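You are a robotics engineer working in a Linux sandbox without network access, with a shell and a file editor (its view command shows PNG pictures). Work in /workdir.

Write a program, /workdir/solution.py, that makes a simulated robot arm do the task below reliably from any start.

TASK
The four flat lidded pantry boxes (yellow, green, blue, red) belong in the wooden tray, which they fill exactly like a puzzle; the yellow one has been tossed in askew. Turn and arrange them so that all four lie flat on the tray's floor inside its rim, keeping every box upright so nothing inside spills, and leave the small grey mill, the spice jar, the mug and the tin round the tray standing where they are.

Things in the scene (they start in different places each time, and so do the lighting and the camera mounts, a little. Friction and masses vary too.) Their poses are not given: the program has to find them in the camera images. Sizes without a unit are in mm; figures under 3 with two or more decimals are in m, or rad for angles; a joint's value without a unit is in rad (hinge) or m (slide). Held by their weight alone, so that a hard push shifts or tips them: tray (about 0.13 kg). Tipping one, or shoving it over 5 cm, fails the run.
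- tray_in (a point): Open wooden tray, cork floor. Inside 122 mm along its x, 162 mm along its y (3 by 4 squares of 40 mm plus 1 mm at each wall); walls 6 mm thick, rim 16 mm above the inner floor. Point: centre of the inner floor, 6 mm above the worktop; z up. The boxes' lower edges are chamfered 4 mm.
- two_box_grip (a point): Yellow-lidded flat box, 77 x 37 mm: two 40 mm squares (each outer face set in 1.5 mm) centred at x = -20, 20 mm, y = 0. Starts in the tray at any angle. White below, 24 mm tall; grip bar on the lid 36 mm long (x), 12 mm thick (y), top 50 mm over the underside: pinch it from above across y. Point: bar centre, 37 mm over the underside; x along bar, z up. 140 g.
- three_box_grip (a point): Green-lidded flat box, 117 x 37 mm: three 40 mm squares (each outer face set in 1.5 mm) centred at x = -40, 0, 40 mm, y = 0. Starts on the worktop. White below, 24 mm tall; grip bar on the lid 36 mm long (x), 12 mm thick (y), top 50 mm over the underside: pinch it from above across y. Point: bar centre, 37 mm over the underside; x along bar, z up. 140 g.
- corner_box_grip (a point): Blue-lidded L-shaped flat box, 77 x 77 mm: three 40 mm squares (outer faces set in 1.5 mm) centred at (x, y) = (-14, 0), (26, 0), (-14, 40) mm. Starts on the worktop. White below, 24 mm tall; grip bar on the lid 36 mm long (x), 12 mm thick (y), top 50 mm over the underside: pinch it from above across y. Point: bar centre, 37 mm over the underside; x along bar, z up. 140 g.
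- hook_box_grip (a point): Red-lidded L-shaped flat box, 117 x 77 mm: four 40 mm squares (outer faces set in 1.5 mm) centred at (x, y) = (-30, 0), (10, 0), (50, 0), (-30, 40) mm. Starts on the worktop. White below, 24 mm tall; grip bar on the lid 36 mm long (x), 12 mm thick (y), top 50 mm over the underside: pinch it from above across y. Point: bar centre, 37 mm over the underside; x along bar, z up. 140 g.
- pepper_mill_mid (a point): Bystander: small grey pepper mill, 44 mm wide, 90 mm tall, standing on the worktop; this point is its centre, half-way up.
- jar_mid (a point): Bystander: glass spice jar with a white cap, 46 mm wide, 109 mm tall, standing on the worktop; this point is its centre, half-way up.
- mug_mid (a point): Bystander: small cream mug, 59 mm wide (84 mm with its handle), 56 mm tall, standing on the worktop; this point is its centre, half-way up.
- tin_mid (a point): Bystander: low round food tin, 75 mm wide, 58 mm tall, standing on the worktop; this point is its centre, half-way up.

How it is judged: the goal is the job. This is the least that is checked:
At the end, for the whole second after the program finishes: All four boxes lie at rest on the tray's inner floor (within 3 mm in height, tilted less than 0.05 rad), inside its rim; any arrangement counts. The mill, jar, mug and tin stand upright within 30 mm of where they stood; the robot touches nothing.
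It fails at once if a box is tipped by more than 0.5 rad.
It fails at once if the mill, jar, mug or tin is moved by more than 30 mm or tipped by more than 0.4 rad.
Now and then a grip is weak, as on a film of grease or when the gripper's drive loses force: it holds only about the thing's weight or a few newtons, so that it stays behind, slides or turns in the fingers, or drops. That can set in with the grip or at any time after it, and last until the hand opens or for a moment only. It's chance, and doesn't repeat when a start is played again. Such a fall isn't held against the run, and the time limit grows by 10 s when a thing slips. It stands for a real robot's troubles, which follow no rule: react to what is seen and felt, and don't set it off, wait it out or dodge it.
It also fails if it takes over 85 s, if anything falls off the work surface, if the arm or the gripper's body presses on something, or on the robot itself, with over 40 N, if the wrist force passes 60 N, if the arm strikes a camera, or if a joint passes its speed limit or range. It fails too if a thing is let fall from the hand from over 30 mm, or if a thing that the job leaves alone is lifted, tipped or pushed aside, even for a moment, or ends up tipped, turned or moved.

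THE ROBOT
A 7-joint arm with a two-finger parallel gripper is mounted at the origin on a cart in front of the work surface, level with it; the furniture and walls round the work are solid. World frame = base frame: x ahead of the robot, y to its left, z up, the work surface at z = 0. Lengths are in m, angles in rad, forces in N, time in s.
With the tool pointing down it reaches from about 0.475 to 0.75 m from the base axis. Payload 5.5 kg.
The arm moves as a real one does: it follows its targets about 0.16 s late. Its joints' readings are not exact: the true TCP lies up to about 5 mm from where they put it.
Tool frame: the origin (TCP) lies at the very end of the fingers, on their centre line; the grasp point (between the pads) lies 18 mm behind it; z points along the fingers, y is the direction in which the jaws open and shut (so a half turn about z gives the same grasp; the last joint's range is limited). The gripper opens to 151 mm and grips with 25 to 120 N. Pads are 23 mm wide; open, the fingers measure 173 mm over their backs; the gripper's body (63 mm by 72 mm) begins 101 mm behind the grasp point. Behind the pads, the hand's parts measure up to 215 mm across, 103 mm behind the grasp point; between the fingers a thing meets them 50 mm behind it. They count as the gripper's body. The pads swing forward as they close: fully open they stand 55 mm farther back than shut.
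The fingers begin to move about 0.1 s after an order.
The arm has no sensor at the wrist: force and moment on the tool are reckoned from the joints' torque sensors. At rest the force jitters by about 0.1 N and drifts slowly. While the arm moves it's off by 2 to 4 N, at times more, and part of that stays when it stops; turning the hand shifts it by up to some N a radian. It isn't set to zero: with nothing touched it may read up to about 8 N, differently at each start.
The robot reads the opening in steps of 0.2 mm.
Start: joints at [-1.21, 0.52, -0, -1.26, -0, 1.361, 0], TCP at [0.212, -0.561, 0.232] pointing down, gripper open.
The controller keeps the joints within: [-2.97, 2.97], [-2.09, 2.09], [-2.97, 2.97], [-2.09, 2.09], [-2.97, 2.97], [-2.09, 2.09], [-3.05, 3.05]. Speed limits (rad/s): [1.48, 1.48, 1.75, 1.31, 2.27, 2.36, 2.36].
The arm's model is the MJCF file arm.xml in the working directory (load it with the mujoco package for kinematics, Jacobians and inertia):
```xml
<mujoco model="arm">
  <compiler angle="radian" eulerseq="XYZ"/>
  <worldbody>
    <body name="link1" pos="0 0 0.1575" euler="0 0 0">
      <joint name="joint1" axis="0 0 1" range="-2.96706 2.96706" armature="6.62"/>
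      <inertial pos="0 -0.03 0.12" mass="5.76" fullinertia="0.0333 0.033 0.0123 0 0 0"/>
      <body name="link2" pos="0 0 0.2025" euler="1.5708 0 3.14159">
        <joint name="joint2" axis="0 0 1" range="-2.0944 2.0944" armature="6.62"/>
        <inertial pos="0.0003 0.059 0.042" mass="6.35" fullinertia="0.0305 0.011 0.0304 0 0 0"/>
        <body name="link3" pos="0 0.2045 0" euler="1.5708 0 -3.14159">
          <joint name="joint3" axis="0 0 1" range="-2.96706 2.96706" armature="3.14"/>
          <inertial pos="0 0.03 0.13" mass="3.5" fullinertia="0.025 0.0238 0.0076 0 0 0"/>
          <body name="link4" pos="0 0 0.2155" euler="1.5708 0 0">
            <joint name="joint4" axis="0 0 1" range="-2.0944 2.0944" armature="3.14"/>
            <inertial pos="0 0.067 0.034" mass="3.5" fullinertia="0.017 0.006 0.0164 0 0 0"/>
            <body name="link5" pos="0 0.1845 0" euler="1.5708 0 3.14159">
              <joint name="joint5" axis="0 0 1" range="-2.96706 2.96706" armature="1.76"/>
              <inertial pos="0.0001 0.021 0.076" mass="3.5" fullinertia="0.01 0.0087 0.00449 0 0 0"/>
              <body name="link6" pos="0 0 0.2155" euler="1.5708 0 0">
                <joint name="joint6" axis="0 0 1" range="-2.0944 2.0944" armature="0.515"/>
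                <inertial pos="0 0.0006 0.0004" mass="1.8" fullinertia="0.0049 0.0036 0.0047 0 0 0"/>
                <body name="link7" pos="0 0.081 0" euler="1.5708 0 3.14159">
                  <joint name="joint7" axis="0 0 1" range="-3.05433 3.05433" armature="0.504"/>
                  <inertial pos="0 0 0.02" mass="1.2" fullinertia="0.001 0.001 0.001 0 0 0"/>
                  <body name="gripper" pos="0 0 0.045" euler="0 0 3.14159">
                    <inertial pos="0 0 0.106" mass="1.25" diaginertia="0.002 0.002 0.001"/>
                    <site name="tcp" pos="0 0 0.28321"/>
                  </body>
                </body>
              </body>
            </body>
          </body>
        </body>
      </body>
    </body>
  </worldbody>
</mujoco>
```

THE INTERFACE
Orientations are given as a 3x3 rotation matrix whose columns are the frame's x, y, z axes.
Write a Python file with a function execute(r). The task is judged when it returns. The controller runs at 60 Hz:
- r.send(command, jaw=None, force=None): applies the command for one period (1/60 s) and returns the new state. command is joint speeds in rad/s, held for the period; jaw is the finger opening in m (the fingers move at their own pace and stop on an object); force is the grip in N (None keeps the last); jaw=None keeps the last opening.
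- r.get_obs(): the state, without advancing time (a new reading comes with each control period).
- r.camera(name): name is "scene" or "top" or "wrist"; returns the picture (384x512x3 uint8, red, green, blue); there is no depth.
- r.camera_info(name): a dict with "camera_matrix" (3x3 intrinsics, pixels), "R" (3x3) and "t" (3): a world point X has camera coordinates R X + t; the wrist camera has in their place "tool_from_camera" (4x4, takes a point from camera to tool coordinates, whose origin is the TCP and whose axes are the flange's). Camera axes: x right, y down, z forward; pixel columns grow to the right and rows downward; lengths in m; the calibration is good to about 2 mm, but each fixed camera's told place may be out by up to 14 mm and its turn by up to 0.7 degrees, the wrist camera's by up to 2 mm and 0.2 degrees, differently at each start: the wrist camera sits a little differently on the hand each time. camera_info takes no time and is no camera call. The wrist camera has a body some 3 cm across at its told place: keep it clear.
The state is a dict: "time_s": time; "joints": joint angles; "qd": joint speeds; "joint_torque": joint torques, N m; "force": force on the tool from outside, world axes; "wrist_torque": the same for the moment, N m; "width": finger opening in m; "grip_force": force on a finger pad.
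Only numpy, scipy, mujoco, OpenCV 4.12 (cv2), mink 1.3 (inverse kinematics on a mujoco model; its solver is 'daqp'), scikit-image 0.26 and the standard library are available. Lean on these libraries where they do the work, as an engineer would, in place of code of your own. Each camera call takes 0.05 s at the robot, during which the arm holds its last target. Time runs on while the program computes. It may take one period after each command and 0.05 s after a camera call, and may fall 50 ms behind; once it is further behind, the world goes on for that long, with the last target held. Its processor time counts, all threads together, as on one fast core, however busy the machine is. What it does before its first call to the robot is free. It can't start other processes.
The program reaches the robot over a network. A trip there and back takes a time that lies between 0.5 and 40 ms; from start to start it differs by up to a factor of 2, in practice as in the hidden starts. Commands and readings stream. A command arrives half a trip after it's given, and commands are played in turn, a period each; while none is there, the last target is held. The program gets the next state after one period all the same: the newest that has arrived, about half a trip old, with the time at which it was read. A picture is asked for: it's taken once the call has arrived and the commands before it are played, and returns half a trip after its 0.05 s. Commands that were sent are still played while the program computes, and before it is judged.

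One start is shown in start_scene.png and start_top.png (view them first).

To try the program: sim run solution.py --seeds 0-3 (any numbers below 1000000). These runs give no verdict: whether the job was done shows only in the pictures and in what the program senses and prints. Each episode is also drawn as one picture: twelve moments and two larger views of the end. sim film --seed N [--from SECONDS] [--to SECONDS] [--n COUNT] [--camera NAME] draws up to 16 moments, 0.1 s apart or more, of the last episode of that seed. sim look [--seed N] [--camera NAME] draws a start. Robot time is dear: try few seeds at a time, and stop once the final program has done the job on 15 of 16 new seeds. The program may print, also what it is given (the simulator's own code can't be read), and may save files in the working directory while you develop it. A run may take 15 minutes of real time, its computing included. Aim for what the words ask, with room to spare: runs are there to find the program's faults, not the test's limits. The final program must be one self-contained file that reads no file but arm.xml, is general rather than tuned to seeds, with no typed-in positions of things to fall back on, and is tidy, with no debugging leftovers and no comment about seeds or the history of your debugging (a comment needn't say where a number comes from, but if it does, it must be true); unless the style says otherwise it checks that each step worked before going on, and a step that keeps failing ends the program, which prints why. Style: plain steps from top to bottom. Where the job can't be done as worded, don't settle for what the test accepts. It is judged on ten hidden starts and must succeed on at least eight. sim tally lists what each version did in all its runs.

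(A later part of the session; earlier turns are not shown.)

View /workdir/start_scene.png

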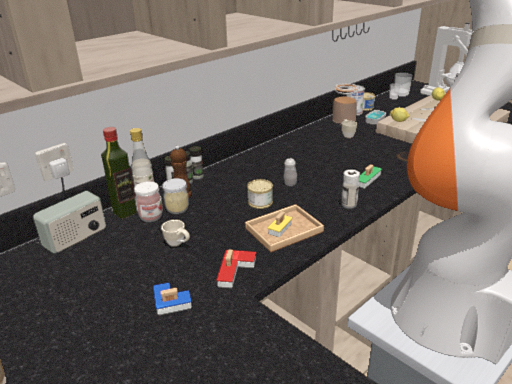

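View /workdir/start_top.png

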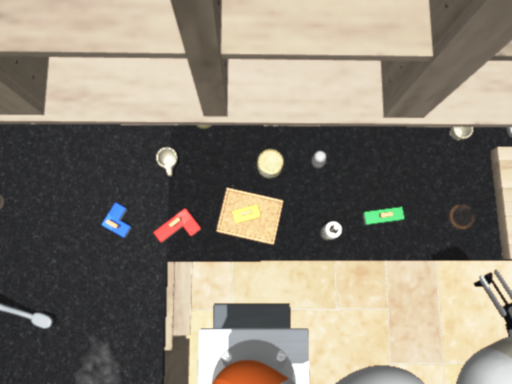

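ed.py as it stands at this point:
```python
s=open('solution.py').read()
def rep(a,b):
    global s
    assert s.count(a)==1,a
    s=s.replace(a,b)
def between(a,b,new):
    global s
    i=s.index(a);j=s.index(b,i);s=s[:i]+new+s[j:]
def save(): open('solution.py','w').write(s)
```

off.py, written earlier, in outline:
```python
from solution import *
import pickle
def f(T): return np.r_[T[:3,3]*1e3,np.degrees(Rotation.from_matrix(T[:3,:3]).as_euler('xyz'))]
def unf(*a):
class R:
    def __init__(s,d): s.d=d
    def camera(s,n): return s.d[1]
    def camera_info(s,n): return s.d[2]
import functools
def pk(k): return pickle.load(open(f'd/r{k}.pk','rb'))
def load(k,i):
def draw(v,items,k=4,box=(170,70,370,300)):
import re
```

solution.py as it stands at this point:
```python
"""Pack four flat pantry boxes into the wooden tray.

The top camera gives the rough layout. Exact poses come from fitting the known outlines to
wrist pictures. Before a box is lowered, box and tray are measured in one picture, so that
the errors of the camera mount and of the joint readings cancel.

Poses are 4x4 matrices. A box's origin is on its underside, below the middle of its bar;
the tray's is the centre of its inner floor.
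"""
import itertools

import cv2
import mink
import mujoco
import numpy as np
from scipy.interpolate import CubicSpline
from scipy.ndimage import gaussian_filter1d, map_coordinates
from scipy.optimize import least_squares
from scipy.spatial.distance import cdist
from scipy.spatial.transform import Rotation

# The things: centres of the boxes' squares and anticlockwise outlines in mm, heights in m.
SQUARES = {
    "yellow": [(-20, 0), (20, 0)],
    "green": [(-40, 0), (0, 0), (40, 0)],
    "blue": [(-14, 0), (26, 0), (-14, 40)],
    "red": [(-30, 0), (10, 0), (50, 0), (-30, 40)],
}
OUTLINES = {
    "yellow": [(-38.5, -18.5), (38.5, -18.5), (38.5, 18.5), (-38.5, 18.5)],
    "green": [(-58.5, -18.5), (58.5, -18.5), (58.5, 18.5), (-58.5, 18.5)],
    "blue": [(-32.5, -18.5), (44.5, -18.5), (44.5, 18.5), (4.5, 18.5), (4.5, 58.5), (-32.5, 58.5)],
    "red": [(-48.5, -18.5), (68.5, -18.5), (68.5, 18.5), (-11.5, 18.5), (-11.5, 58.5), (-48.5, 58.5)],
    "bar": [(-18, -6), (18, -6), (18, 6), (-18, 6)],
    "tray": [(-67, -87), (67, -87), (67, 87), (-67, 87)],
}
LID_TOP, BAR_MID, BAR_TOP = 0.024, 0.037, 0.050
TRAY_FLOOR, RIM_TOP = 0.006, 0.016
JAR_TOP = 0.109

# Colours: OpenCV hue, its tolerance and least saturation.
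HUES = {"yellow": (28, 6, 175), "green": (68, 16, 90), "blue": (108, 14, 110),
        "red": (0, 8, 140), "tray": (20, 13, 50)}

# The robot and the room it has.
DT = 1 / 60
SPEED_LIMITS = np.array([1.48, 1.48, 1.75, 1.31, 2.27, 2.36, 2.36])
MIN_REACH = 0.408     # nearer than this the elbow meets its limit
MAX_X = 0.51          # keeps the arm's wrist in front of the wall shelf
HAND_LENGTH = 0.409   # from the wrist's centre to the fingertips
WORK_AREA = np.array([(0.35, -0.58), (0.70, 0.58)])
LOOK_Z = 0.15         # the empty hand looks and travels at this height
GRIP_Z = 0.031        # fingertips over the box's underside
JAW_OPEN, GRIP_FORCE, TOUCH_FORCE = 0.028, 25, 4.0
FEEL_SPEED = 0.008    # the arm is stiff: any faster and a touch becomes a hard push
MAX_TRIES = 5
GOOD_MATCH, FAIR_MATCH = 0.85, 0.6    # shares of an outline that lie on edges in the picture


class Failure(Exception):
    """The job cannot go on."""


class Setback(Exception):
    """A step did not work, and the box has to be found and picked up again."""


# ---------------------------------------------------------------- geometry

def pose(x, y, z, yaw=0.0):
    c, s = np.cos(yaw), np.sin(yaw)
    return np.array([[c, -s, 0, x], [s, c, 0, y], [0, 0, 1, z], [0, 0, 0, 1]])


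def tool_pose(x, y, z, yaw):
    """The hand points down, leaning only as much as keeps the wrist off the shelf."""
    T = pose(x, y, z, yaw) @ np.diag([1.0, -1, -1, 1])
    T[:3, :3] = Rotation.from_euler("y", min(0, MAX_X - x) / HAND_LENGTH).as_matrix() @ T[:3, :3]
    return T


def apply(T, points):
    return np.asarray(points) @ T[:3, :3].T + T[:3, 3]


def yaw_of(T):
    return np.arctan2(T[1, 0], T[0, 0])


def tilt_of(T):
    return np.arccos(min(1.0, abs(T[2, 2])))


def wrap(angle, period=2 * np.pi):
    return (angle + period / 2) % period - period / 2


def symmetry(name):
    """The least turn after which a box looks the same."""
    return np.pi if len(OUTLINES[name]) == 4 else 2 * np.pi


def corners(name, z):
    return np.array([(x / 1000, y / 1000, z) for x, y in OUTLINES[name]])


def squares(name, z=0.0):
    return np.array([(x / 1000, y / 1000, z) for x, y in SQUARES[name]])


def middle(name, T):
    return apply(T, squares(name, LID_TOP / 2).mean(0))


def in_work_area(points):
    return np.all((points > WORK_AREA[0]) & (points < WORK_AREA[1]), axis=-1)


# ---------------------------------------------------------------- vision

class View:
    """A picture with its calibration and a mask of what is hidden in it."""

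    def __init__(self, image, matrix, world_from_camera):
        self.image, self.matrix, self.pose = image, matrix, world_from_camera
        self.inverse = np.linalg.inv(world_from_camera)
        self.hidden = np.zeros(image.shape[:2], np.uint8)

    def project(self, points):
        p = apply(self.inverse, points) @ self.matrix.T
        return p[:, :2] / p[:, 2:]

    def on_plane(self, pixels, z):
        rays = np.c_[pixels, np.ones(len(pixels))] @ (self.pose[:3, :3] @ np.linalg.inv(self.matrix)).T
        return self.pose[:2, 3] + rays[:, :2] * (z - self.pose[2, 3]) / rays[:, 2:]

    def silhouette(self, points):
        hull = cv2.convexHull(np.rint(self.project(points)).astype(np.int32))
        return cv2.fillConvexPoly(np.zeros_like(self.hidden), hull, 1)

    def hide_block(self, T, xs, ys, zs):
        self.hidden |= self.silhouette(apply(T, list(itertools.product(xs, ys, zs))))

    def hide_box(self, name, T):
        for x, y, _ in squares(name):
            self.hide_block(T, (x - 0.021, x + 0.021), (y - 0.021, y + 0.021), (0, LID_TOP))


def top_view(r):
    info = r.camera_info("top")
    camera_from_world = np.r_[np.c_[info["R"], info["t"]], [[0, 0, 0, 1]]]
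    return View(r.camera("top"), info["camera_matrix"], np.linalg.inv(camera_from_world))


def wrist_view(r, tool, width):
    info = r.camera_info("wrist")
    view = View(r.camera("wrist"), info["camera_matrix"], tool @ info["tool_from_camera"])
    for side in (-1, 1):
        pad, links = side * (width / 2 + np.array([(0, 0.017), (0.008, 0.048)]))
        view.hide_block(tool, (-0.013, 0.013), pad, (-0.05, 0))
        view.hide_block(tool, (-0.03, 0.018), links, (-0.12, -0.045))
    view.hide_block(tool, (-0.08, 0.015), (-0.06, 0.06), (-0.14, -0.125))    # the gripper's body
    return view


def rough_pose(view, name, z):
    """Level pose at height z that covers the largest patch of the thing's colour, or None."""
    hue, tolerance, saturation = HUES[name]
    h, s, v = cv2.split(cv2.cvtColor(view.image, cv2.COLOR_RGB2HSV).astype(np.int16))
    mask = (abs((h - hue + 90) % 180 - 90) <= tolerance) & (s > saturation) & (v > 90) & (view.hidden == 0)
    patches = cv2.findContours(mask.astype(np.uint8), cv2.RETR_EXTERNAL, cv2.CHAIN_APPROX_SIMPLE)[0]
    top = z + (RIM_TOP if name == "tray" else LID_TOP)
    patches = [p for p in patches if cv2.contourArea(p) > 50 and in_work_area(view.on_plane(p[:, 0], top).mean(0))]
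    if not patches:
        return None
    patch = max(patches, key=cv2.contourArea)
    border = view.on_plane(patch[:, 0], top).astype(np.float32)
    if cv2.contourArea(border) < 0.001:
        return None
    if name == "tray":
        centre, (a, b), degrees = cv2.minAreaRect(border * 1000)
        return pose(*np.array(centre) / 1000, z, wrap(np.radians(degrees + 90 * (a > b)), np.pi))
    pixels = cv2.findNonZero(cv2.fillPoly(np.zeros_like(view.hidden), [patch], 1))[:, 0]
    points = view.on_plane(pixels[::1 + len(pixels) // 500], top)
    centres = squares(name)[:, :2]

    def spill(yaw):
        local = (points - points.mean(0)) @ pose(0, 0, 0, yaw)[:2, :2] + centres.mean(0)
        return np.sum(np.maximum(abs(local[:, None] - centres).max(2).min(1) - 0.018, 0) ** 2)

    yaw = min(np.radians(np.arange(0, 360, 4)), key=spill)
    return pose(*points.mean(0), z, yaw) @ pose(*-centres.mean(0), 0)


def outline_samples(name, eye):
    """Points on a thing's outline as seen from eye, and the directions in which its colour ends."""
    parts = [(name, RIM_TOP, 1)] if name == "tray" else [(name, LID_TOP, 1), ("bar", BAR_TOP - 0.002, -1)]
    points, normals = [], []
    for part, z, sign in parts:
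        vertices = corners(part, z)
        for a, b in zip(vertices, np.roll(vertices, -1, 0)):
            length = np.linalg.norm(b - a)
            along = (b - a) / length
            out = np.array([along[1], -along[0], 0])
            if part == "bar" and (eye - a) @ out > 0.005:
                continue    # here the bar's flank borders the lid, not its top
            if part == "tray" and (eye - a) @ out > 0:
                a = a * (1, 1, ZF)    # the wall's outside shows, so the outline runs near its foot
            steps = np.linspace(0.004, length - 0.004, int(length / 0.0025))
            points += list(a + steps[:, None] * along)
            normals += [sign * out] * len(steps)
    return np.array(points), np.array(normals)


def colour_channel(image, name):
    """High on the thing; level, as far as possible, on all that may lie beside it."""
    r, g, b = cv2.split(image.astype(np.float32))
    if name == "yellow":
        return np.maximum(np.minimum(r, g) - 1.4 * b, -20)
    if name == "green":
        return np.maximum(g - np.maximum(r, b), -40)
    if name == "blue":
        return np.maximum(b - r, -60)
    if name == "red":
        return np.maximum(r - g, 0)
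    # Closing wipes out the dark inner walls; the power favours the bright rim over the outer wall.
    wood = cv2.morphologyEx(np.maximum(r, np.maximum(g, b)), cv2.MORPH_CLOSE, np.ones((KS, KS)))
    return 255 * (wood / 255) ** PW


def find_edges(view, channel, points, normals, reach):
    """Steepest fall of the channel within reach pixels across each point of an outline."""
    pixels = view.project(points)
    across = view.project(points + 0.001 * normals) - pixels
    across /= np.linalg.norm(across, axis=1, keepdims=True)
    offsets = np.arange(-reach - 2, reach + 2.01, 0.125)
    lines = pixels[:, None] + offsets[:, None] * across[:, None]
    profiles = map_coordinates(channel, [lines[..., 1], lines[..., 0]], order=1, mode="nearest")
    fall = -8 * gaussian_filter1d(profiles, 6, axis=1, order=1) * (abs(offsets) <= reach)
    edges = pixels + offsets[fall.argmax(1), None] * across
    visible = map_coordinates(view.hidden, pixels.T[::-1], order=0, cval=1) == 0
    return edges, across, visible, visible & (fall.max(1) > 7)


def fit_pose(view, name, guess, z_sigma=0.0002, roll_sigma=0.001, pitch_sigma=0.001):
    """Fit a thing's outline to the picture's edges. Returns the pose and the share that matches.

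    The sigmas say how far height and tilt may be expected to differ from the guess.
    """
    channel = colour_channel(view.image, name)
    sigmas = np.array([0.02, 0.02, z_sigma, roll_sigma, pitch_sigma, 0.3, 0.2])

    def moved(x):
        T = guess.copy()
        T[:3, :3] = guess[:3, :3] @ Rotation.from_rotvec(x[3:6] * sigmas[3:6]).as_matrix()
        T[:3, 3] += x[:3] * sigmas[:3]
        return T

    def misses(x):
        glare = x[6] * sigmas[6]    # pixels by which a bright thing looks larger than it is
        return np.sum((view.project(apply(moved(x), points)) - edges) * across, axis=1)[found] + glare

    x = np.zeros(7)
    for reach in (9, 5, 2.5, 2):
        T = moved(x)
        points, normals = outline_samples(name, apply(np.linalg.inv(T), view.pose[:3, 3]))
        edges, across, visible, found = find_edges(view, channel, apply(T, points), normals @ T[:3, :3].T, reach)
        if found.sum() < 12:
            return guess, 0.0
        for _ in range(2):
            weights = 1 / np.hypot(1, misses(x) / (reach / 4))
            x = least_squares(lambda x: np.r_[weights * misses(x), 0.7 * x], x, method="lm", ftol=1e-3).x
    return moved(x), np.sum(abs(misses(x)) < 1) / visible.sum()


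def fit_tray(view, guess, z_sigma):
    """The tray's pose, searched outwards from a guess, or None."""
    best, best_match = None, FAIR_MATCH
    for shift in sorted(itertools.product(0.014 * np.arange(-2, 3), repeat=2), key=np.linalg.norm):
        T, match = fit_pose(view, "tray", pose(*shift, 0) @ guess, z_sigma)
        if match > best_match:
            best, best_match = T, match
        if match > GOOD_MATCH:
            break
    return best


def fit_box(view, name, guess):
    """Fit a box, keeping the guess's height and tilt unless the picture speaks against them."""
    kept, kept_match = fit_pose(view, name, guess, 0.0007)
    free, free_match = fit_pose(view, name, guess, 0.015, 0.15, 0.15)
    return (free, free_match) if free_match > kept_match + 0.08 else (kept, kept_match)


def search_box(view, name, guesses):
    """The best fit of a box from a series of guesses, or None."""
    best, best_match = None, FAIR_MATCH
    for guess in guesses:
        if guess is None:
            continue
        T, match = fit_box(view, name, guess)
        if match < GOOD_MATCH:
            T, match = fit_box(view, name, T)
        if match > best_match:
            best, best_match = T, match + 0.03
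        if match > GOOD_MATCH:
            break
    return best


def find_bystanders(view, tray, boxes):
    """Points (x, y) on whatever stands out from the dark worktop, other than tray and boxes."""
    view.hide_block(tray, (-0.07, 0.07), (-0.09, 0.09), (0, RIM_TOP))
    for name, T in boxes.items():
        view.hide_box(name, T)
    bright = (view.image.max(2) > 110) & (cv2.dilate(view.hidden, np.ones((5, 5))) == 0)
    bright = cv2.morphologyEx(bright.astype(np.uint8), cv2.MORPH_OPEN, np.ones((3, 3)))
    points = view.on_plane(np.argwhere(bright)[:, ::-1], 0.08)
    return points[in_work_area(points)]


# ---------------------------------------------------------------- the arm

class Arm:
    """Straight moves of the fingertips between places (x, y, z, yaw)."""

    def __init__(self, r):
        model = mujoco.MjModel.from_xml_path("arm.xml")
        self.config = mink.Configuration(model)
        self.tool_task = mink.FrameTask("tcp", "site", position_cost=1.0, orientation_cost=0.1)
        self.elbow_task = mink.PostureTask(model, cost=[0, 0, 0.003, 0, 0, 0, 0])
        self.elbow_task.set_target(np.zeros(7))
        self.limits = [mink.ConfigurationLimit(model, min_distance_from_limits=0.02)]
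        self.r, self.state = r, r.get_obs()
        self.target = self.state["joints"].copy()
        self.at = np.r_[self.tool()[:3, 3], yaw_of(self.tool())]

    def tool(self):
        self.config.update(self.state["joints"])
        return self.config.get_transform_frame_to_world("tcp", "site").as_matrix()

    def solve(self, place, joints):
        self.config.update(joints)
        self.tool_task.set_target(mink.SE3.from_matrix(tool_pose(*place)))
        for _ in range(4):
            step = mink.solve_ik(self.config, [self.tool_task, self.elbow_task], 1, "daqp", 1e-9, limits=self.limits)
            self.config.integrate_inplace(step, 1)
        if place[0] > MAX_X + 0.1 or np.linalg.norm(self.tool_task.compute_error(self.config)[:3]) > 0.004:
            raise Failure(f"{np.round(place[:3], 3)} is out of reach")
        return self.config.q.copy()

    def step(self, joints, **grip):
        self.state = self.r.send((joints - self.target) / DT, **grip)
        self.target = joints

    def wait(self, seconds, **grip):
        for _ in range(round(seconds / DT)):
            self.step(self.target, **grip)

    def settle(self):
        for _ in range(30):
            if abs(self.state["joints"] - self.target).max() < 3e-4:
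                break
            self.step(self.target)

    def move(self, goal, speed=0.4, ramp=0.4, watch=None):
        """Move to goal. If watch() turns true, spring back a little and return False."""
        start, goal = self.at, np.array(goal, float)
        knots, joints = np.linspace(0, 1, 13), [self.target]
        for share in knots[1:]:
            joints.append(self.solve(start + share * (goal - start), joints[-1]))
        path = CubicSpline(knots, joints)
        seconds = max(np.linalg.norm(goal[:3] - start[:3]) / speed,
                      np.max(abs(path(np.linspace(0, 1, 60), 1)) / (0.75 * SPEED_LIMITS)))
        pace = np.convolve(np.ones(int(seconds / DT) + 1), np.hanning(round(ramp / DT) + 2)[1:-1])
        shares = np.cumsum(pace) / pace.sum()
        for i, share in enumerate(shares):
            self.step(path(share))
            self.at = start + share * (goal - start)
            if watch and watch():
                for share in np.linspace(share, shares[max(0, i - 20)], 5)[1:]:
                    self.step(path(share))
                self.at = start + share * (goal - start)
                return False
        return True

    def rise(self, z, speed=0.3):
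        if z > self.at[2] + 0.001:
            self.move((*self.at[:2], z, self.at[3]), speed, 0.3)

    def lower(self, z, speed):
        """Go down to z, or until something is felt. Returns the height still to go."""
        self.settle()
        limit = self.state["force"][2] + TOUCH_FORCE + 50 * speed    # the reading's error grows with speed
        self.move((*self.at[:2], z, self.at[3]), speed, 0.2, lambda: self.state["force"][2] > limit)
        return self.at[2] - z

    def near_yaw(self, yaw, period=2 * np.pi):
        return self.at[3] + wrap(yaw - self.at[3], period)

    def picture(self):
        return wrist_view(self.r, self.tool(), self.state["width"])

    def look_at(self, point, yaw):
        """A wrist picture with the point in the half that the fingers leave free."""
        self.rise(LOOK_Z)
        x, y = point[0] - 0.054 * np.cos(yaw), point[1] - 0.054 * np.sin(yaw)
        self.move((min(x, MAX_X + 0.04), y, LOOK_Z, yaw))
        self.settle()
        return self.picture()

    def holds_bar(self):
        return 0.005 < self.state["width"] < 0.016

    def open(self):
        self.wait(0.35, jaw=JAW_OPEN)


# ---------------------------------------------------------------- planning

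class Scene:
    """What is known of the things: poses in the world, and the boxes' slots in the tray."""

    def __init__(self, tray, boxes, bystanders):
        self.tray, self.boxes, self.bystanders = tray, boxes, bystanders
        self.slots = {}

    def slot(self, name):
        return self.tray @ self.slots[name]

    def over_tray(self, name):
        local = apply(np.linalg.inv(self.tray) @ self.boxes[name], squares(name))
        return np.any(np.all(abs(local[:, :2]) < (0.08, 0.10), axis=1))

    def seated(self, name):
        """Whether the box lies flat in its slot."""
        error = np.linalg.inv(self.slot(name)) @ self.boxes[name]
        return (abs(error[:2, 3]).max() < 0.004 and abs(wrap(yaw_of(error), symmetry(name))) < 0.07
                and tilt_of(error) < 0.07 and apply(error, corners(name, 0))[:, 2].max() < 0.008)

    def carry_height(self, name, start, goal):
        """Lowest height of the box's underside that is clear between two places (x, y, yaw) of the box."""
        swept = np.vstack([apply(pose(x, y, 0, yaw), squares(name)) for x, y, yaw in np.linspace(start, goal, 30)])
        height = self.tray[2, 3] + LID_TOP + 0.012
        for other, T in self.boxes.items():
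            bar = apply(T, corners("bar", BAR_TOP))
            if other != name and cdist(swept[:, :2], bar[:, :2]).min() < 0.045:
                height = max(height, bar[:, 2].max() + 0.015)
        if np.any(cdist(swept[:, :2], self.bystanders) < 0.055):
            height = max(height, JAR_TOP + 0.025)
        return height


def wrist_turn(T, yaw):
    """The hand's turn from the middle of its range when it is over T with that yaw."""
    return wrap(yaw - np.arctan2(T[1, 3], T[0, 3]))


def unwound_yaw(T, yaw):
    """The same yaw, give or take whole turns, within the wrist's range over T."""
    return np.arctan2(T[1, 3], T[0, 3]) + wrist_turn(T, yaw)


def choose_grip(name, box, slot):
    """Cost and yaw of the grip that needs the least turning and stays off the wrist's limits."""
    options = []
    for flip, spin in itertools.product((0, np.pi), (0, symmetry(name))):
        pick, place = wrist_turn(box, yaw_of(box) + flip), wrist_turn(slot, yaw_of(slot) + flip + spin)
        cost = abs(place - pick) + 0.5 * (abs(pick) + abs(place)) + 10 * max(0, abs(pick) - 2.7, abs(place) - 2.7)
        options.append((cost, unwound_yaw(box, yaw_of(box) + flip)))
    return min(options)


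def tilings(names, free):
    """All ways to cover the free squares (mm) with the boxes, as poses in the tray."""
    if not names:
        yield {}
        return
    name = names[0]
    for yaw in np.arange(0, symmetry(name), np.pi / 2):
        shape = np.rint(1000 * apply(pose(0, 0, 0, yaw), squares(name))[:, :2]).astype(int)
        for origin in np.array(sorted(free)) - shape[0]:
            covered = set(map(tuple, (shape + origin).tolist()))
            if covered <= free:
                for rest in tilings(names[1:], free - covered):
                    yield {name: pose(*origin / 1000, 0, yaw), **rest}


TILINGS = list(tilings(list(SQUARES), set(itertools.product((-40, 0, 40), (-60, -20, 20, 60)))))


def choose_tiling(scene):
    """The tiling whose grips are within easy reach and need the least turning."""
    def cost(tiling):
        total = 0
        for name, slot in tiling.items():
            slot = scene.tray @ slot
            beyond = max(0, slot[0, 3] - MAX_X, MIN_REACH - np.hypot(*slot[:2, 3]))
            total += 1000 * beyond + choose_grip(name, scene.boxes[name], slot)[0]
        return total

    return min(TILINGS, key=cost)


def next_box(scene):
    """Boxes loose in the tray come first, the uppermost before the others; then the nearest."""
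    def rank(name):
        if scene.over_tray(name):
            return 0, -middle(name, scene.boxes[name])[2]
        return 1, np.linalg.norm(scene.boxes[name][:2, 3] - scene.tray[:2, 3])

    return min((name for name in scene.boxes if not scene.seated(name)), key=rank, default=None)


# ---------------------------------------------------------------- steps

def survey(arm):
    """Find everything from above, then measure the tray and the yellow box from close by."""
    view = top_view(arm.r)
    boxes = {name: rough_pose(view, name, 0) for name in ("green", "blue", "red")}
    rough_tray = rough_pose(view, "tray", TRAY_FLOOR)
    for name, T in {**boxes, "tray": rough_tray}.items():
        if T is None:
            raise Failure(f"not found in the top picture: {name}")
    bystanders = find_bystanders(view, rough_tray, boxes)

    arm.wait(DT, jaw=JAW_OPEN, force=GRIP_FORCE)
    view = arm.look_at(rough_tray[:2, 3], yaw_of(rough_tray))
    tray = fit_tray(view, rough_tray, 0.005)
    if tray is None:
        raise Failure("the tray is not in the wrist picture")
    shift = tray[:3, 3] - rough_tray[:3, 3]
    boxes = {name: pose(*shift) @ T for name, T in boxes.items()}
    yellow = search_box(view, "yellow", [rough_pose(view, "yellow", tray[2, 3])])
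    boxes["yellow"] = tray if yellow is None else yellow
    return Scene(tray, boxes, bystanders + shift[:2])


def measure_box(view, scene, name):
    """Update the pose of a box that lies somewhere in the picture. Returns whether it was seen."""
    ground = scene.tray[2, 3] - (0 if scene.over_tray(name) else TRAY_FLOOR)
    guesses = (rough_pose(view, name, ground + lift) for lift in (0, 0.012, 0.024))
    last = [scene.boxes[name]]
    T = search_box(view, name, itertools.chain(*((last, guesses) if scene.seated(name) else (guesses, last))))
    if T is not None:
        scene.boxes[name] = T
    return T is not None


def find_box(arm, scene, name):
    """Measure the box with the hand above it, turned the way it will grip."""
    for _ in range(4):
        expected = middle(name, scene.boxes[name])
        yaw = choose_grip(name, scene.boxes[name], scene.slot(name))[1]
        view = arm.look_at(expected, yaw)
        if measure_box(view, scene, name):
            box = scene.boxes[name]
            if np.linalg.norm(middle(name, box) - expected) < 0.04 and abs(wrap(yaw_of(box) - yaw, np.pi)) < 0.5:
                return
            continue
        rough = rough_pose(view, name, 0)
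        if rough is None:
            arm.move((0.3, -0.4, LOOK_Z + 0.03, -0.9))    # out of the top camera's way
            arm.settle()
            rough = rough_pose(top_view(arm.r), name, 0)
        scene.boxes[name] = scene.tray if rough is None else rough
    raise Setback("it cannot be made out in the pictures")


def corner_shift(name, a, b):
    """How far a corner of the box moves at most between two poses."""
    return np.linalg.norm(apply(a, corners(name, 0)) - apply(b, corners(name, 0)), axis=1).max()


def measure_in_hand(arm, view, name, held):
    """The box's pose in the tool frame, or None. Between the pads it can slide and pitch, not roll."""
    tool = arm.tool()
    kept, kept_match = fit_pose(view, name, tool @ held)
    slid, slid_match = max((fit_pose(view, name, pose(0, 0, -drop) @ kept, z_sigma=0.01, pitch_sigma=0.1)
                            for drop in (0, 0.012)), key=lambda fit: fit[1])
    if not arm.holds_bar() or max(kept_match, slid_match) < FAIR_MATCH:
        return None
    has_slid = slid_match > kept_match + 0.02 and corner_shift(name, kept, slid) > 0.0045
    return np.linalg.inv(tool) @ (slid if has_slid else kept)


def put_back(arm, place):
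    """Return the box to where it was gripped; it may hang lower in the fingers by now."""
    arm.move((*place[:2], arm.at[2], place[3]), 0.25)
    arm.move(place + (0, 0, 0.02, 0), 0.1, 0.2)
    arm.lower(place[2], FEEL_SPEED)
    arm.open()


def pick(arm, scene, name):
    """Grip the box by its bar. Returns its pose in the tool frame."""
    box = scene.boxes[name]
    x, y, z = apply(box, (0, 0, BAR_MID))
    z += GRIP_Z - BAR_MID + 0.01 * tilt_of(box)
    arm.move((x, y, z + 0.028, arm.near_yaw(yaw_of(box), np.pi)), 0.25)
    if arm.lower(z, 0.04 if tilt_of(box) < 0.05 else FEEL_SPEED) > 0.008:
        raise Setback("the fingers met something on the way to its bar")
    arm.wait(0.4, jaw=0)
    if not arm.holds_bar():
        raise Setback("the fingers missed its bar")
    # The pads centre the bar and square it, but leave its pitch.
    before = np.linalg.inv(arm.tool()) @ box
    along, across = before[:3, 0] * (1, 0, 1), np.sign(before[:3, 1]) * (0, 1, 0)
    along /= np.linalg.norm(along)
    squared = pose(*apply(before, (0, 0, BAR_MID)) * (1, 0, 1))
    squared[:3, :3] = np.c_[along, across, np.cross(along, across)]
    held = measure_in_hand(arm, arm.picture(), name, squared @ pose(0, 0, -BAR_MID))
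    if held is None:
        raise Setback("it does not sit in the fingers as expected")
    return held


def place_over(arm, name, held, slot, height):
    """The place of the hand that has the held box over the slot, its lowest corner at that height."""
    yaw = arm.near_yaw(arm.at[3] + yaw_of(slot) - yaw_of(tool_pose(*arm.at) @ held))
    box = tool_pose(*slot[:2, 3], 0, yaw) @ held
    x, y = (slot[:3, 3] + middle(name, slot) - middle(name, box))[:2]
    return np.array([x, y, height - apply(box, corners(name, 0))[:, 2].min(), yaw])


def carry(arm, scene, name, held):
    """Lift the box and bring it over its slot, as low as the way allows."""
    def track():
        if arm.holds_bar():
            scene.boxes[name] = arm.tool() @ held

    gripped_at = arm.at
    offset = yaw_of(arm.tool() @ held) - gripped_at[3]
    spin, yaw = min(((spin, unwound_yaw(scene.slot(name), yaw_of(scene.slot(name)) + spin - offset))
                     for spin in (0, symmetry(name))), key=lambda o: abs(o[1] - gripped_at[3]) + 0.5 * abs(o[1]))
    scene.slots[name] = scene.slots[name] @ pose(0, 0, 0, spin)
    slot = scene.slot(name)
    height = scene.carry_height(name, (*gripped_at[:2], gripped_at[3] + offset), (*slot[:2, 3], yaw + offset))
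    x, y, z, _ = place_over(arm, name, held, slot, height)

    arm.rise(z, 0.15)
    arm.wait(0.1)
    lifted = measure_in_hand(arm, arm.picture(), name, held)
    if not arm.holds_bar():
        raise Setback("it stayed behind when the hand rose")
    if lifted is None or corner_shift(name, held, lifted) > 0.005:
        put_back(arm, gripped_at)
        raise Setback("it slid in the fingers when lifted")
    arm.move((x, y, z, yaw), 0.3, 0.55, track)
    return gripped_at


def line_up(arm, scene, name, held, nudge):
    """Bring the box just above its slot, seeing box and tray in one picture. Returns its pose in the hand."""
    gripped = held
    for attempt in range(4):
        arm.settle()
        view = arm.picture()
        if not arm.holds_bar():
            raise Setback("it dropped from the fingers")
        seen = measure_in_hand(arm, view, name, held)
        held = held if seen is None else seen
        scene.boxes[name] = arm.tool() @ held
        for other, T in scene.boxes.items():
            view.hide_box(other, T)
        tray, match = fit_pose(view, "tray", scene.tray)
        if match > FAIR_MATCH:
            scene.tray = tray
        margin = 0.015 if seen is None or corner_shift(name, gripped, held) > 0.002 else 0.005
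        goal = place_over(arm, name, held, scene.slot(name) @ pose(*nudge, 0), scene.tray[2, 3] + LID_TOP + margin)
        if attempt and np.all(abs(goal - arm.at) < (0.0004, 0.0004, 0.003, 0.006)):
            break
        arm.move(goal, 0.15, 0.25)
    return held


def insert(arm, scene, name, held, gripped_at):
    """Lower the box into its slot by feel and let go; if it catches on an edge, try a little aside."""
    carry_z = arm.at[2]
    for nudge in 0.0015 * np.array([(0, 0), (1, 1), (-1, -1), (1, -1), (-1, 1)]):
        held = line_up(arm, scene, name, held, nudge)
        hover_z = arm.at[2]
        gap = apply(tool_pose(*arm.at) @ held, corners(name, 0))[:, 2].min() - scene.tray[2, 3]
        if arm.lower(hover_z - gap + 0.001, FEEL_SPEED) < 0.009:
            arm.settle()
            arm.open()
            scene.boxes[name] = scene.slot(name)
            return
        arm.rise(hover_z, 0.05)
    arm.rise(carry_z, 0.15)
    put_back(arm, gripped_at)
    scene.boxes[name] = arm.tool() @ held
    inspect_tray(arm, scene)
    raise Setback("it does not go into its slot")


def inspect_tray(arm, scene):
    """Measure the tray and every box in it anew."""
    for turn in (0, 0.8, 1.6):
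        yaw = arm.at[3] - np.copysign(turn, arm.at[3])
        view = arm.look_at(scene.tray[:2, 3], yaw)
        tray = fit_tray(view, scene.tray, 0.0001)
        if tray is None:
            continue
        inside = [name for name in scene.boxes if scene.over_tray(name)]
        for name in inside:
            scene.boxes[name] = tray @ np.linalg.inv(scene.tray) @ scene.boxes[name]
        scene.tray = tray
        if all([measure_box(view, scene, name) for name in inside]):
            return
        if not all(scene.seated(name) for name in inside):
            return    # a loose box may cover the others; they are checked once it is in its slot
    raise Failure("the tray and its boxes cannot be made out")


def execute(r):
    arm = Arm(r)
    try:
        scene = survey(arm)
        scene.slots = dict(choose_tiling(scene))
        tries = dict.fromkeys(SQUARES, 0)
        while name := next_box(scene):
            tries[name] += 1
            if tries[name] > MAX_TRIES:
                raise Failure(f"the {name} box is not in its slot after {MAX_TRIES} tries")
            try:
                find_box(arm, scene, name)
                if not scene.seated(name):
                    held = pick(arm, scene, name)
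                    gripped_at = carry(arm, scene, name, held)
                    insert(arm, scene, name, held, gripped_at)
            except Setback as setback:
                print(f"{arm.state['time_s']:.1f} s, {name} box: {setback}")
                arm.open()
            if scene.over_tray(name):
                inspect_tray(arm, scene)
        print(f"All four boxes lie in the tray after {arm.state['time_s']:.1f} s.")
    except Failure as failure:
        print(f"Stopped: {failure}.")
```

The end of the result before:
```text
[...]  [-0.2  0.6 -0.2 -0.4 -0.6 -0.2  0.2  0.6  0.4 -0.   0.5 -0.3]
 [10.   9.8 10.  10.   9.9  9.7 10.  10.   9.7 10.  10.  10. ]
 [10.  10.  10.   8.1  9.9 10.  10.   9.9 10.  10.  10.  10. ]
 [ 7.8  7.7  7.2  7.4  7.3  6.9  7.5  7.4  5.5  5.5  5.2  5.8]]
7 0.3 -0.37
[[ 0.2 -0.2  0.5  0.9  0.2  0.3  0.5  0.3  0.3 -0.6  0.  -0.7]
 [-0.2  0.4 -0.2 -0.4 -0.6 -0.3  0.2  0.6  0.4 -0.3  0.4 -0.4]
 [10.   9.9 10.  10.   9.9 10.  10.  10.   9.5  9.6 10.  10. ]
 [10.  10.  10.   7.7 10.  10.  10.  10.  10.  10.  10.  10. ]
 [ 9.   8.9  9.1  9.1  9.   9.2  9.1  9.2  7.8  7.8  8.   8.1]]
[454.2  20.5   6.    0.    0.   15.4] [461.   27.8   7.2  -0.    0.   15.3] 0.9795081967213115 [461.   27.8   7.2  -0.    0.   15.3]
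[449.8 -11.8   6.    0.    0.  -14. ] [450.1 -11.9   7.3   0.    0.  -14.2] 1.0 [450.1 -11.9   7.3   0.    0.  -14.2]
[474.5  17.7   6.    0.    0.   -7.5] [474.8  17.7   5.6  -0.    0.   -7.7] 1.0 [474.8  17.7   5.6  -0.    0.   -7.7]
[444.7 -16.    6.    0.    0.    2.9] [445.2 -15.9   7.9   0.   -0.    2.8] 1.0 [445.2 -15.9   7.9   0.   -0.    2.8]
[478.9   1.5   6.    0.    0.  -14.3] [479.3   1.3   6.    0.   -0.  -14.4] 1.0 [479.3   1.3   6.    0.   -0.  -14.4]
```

```bash
cd /workdir; python3 - <<'E'
from ed import *
rep("the power favours the bright rim over the outer wall.","the power lifts the shaded outer walls off the worktop.")
rep("(KS, KS)","(7, 7)");rep("** PW","** 0.3")
rep("a = a * (1, 1, ZF)    # the wall's outside shows, so the outline runs near its foot","a = np.r_[a[:2], -TRAY_FLOOR]    # the wall's outside shows, so the outline is its foot")
between("def fit_tray","def search_box",'''def search_tray(view, guess, z_sigma=0.0001):
    """The tray's pose, searched from its patch of colour and then outwards from a guess, or None."""
    shifts = sorted(itertools.product(0.012 * np.arange(-3, 4), repeat=2), key=np.linalg.norm)
    best, best_match = None, FAIR_MATCH
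    for start in [rough_pose(view, "tray", guess[2, 3])] + [pose(*shift, 0) @ guess for shift in shifts]:
        if start is None or abs(wrap(yaw_of(start) - yaw_of(guess))) > 0.5:
            continue
        T, match = fit_pose(view, "tray", start, z_sigma)
        if match > best_match:
            best, best_match = T, match
        if match > GOOD_MATCH:
            break
    return best


def fit_box(view, name, guess):
    """Fit a box, keeping the guess's height and tilt unless the picture speaks against them."""
    kept, kept_match = fit_pose(view, name, guess, z_sigma=0.0005)
    free, free_match = fit_pose(view, name, kept, z_sigma=0.015, roll_sigma=0.15, pitch_sigma=0.15)
    lead = -0.01 if corner_shift(name, kept, free) > 0.007 else 0.08
    return (free, free_match) if free_match > kept_match + lead else (kept, kept_match)


''')
rep("fit_tray(view, rough_tray, 0.005)","search_tray(view, rough_tray, z_sigma=0.004)")
rep("fit_tray(view, scene.tray, 0.0001)","search_tray(view, scene.tray)")
rep("z_sigma=0.0002","z_sigma=0.0001")
rep("0.85, 0.6 ","0.88, 0.6 ")
import ed
i=ed.s.index("def corner_shift");j=ed.s.index("def measure_in_hand");cs=ed.s[i:j];rep(cs,"");rep("def in_work_area",cs+"def in_work_area")
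rep('''    def open(self):''','''    def grips_firmly(self):
        return self.state["grip_force"] > GRIP_FORCE / 2

    def open(self):''')
rep('''    ground = scene.tray[2, 3] - (0 if scene.over_tray(name) else TRAY_FLOOR)
''','''    in_tray = np.all(abs(middle(name, np.linalg.inv(scene.tray) @ scene.boxes[name])[:2]) < (0.067, 0.087))
    ground = scene.tray[2, 3] - (0 if in_tray else TRAY_FLOOR)
''')
between("def put_back","def place_over",'''def put_back(arm, place, sag=0.02):
    """Return the box to where it was gripped; it may hang lower in the fingers by up to sag."""
    arm.move((*place[:2], arm.at[2], place[3]), 0.25)
    arm.move(place + (0, 0, sag + 0.003, 0), 0.1, 0.3)
    arm.lower(place[2] + 0.001, FEEL_SPEED)
    arm.open()


def squared_by_pads(held):
    """A box's pose in the tool frame once the pads have centred and squared its bar. Its pitch stays."""
    along, across = held[:3, 0] * (1, 0, 1), np.sign(held[:3, 1]) * (0, 1, 0)
    along /= np.linalg.norm(along)
    bar = pose(*apply(held, (0, 0, BAR_MID)) * (1, 0, 1))
    bar[:3, :3] = np.c_[along, across, np.cross(along, across)]
    return bar @ pose(0, 0, -BAR_MID)


def pick(arm, scene, name):
    """Grip the box by its bar. Returns its pose in the tool frame."""
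    box = scene.boxes[name]
    x, y, z = apply(box, (0, 0, BAR_MID))
    z += GRIP_Z - BAR_MID + 0.01 * tilt_of(box)
    if np.any(np.all(abs((scene.bystanders - (x, y)) @ box[:2, :2]) < (0.02, 0.055), axis=1)):
        raise Failure(f"the {name} box lies too close to a bystander to be gripped")
    arm.move((x, y, z + 0.028, arm.near_yaw(yaw_of(box), np.pi)), 0.25)
    if arm.lower(z, 0.04 if tilt_of(box) < 0.05 else FEEL_SPEED) > 0.008:
        raise Setback("the fingers met something on the way to its bar")
    for _ in range(3):
        arm.wait(0.4, jaw=0)
        if not arm.holds_bar():
            raise Setback("the fingers missed its bar")
        held = measure_in_hand(arm, arm.picture(), name, squared_by_pads(np.linalg.inv(arm.tool()) @ box))
        if held is None:
            raise Setback("it does not sit in the fingers as expected")
        arm.wait(DT)
        if arm.grips_firmly():
            return held
        report(arm, f"{name} box: the grip is weak, gripping again")
        arm.open()
    raise Setback("the grip stays weak")


''')
between("    if lifted is None or","    arm.move((x, y, z, yaw), 0.3",'''    slide = 0.02 if lifted is None else corner_shift(name, held, lifted)
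    if slide > 0.005 or not arm.grips_firmly():
        put_back(arm, gripped_at, slide)
        raise Setback("the grip gave way when it was lifted")
''')
rep('''def survey(arm):''','''def report(arm, text):
    print(f"{arm.state['time_s']:.1f} s: {text}")


def survey(arm):''')
rep('''print(f"{arm.state['time_s']:.1f} s, {name} box: {setback}")''','''report(arm, f"{name} box: {setback}")''')
rep('''print(f"All four boxes lie in the tray after {arm.state['time_s']:.1f} s.")''','''report(arm, "all four boxes lie flat in the tray")''')
rep('''print(f"Stopped: {failure}.")''','''report(arm, f"stopped, {failure}")''')
save()
E
cat > e2.py <<'E'
from off import *
for k in (20492,24566,14982,5416,18967):
    print(k,f(search_tray(load(k,1),rough_pose(load(k,0),'tray',.006),.004)))
    L=pk(k)[0];w=(L[:,11]>.005)&(L[:,11]<.0125)&(L[:,12]<12);e=np.flatnonzero(np.diff(np.r_[0,w,0])).reshape(-1,2)
    print('  weak',[(round(L[a,0],1),round(L[b-1,0],1),round(np.median(L[a:b,12]),1)) for a,b in e if b-a>6])
for k in (20492,24566,14982):
    o=[]
    for i,n,a,T,m in fits(k):
        if n=='tray' and a=='(0.0001,)':
            U=search_tray(load(k,i),T);print(i,(U-T)[:3,3]*1e3,round(fit_pose(load(k,i),n,U)[1],2),end=' ')
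        if n!='tray' and a.startswith('(0.015'):
            v=load(k,i);K,p=fit_pose(v,n,prev,.0005);U,q=fit_pose(v,n,K,.015,.15,.15);o.append((p,q,corner_shift(n,K,U)*1e3,np.degrees(tilt_of(U))))
        prev=T
    print('\n',np.min(o,0)[:2]*100,np.max(o,0)[2:],np.mean(o,0)[2:])
E
python3 e2.py
```

```text
20492 [461.   28.    8.6  -0.    0.   15.3]
  weak []
24566 [450.3 -11.9   9.    0.    0.  -14.2]
  weak []
14982 [474.8  17.8   7.9  -0.    0.   -7.6]
  weak [(np.float64(7.1), np.float64(7.6), np.float64(3.4)), (np.float64(55.2), np.float64(55.7), np.float64(5.7))]
5416 [445.1 -15.9   9.7   0.    0.    2.7]
  weak []
18967 [479.2   1.4   7.5   0.    0.  -14.4]
  weak []
7 [-0.  0.  0.] 1.0 14 [-0. -0.  0.] 1.0 20 [-0.1  0.2  0. ] 1.0 26 [ 0.2 -0.2  0. ] 0.77 
 [100. 100.] [2.5 1.2] [1.2 0.5]
7 [-0.  -0.1  0. ] 1.0 13 [ 0. -0.  0.] 1.0 19 [-0.  0.  0.] 1.0 26 [0. 0. 0.] 1.0 
 [ 98.6 100. ] [5.6 3.1] [1.6 1. ]
5 [0.  0.1 0. ] 0.99 11 [-0.1  0.   0. ] 1.0 17 [-0.1  0.1  0. ] 1.0 23 [ 0.  -0.4  0. ] 1.0 32 [-0.1  0.1  0. ] 1.0 
 [100.   97.8] [2.7 2.1] [1.6 0.8]
```

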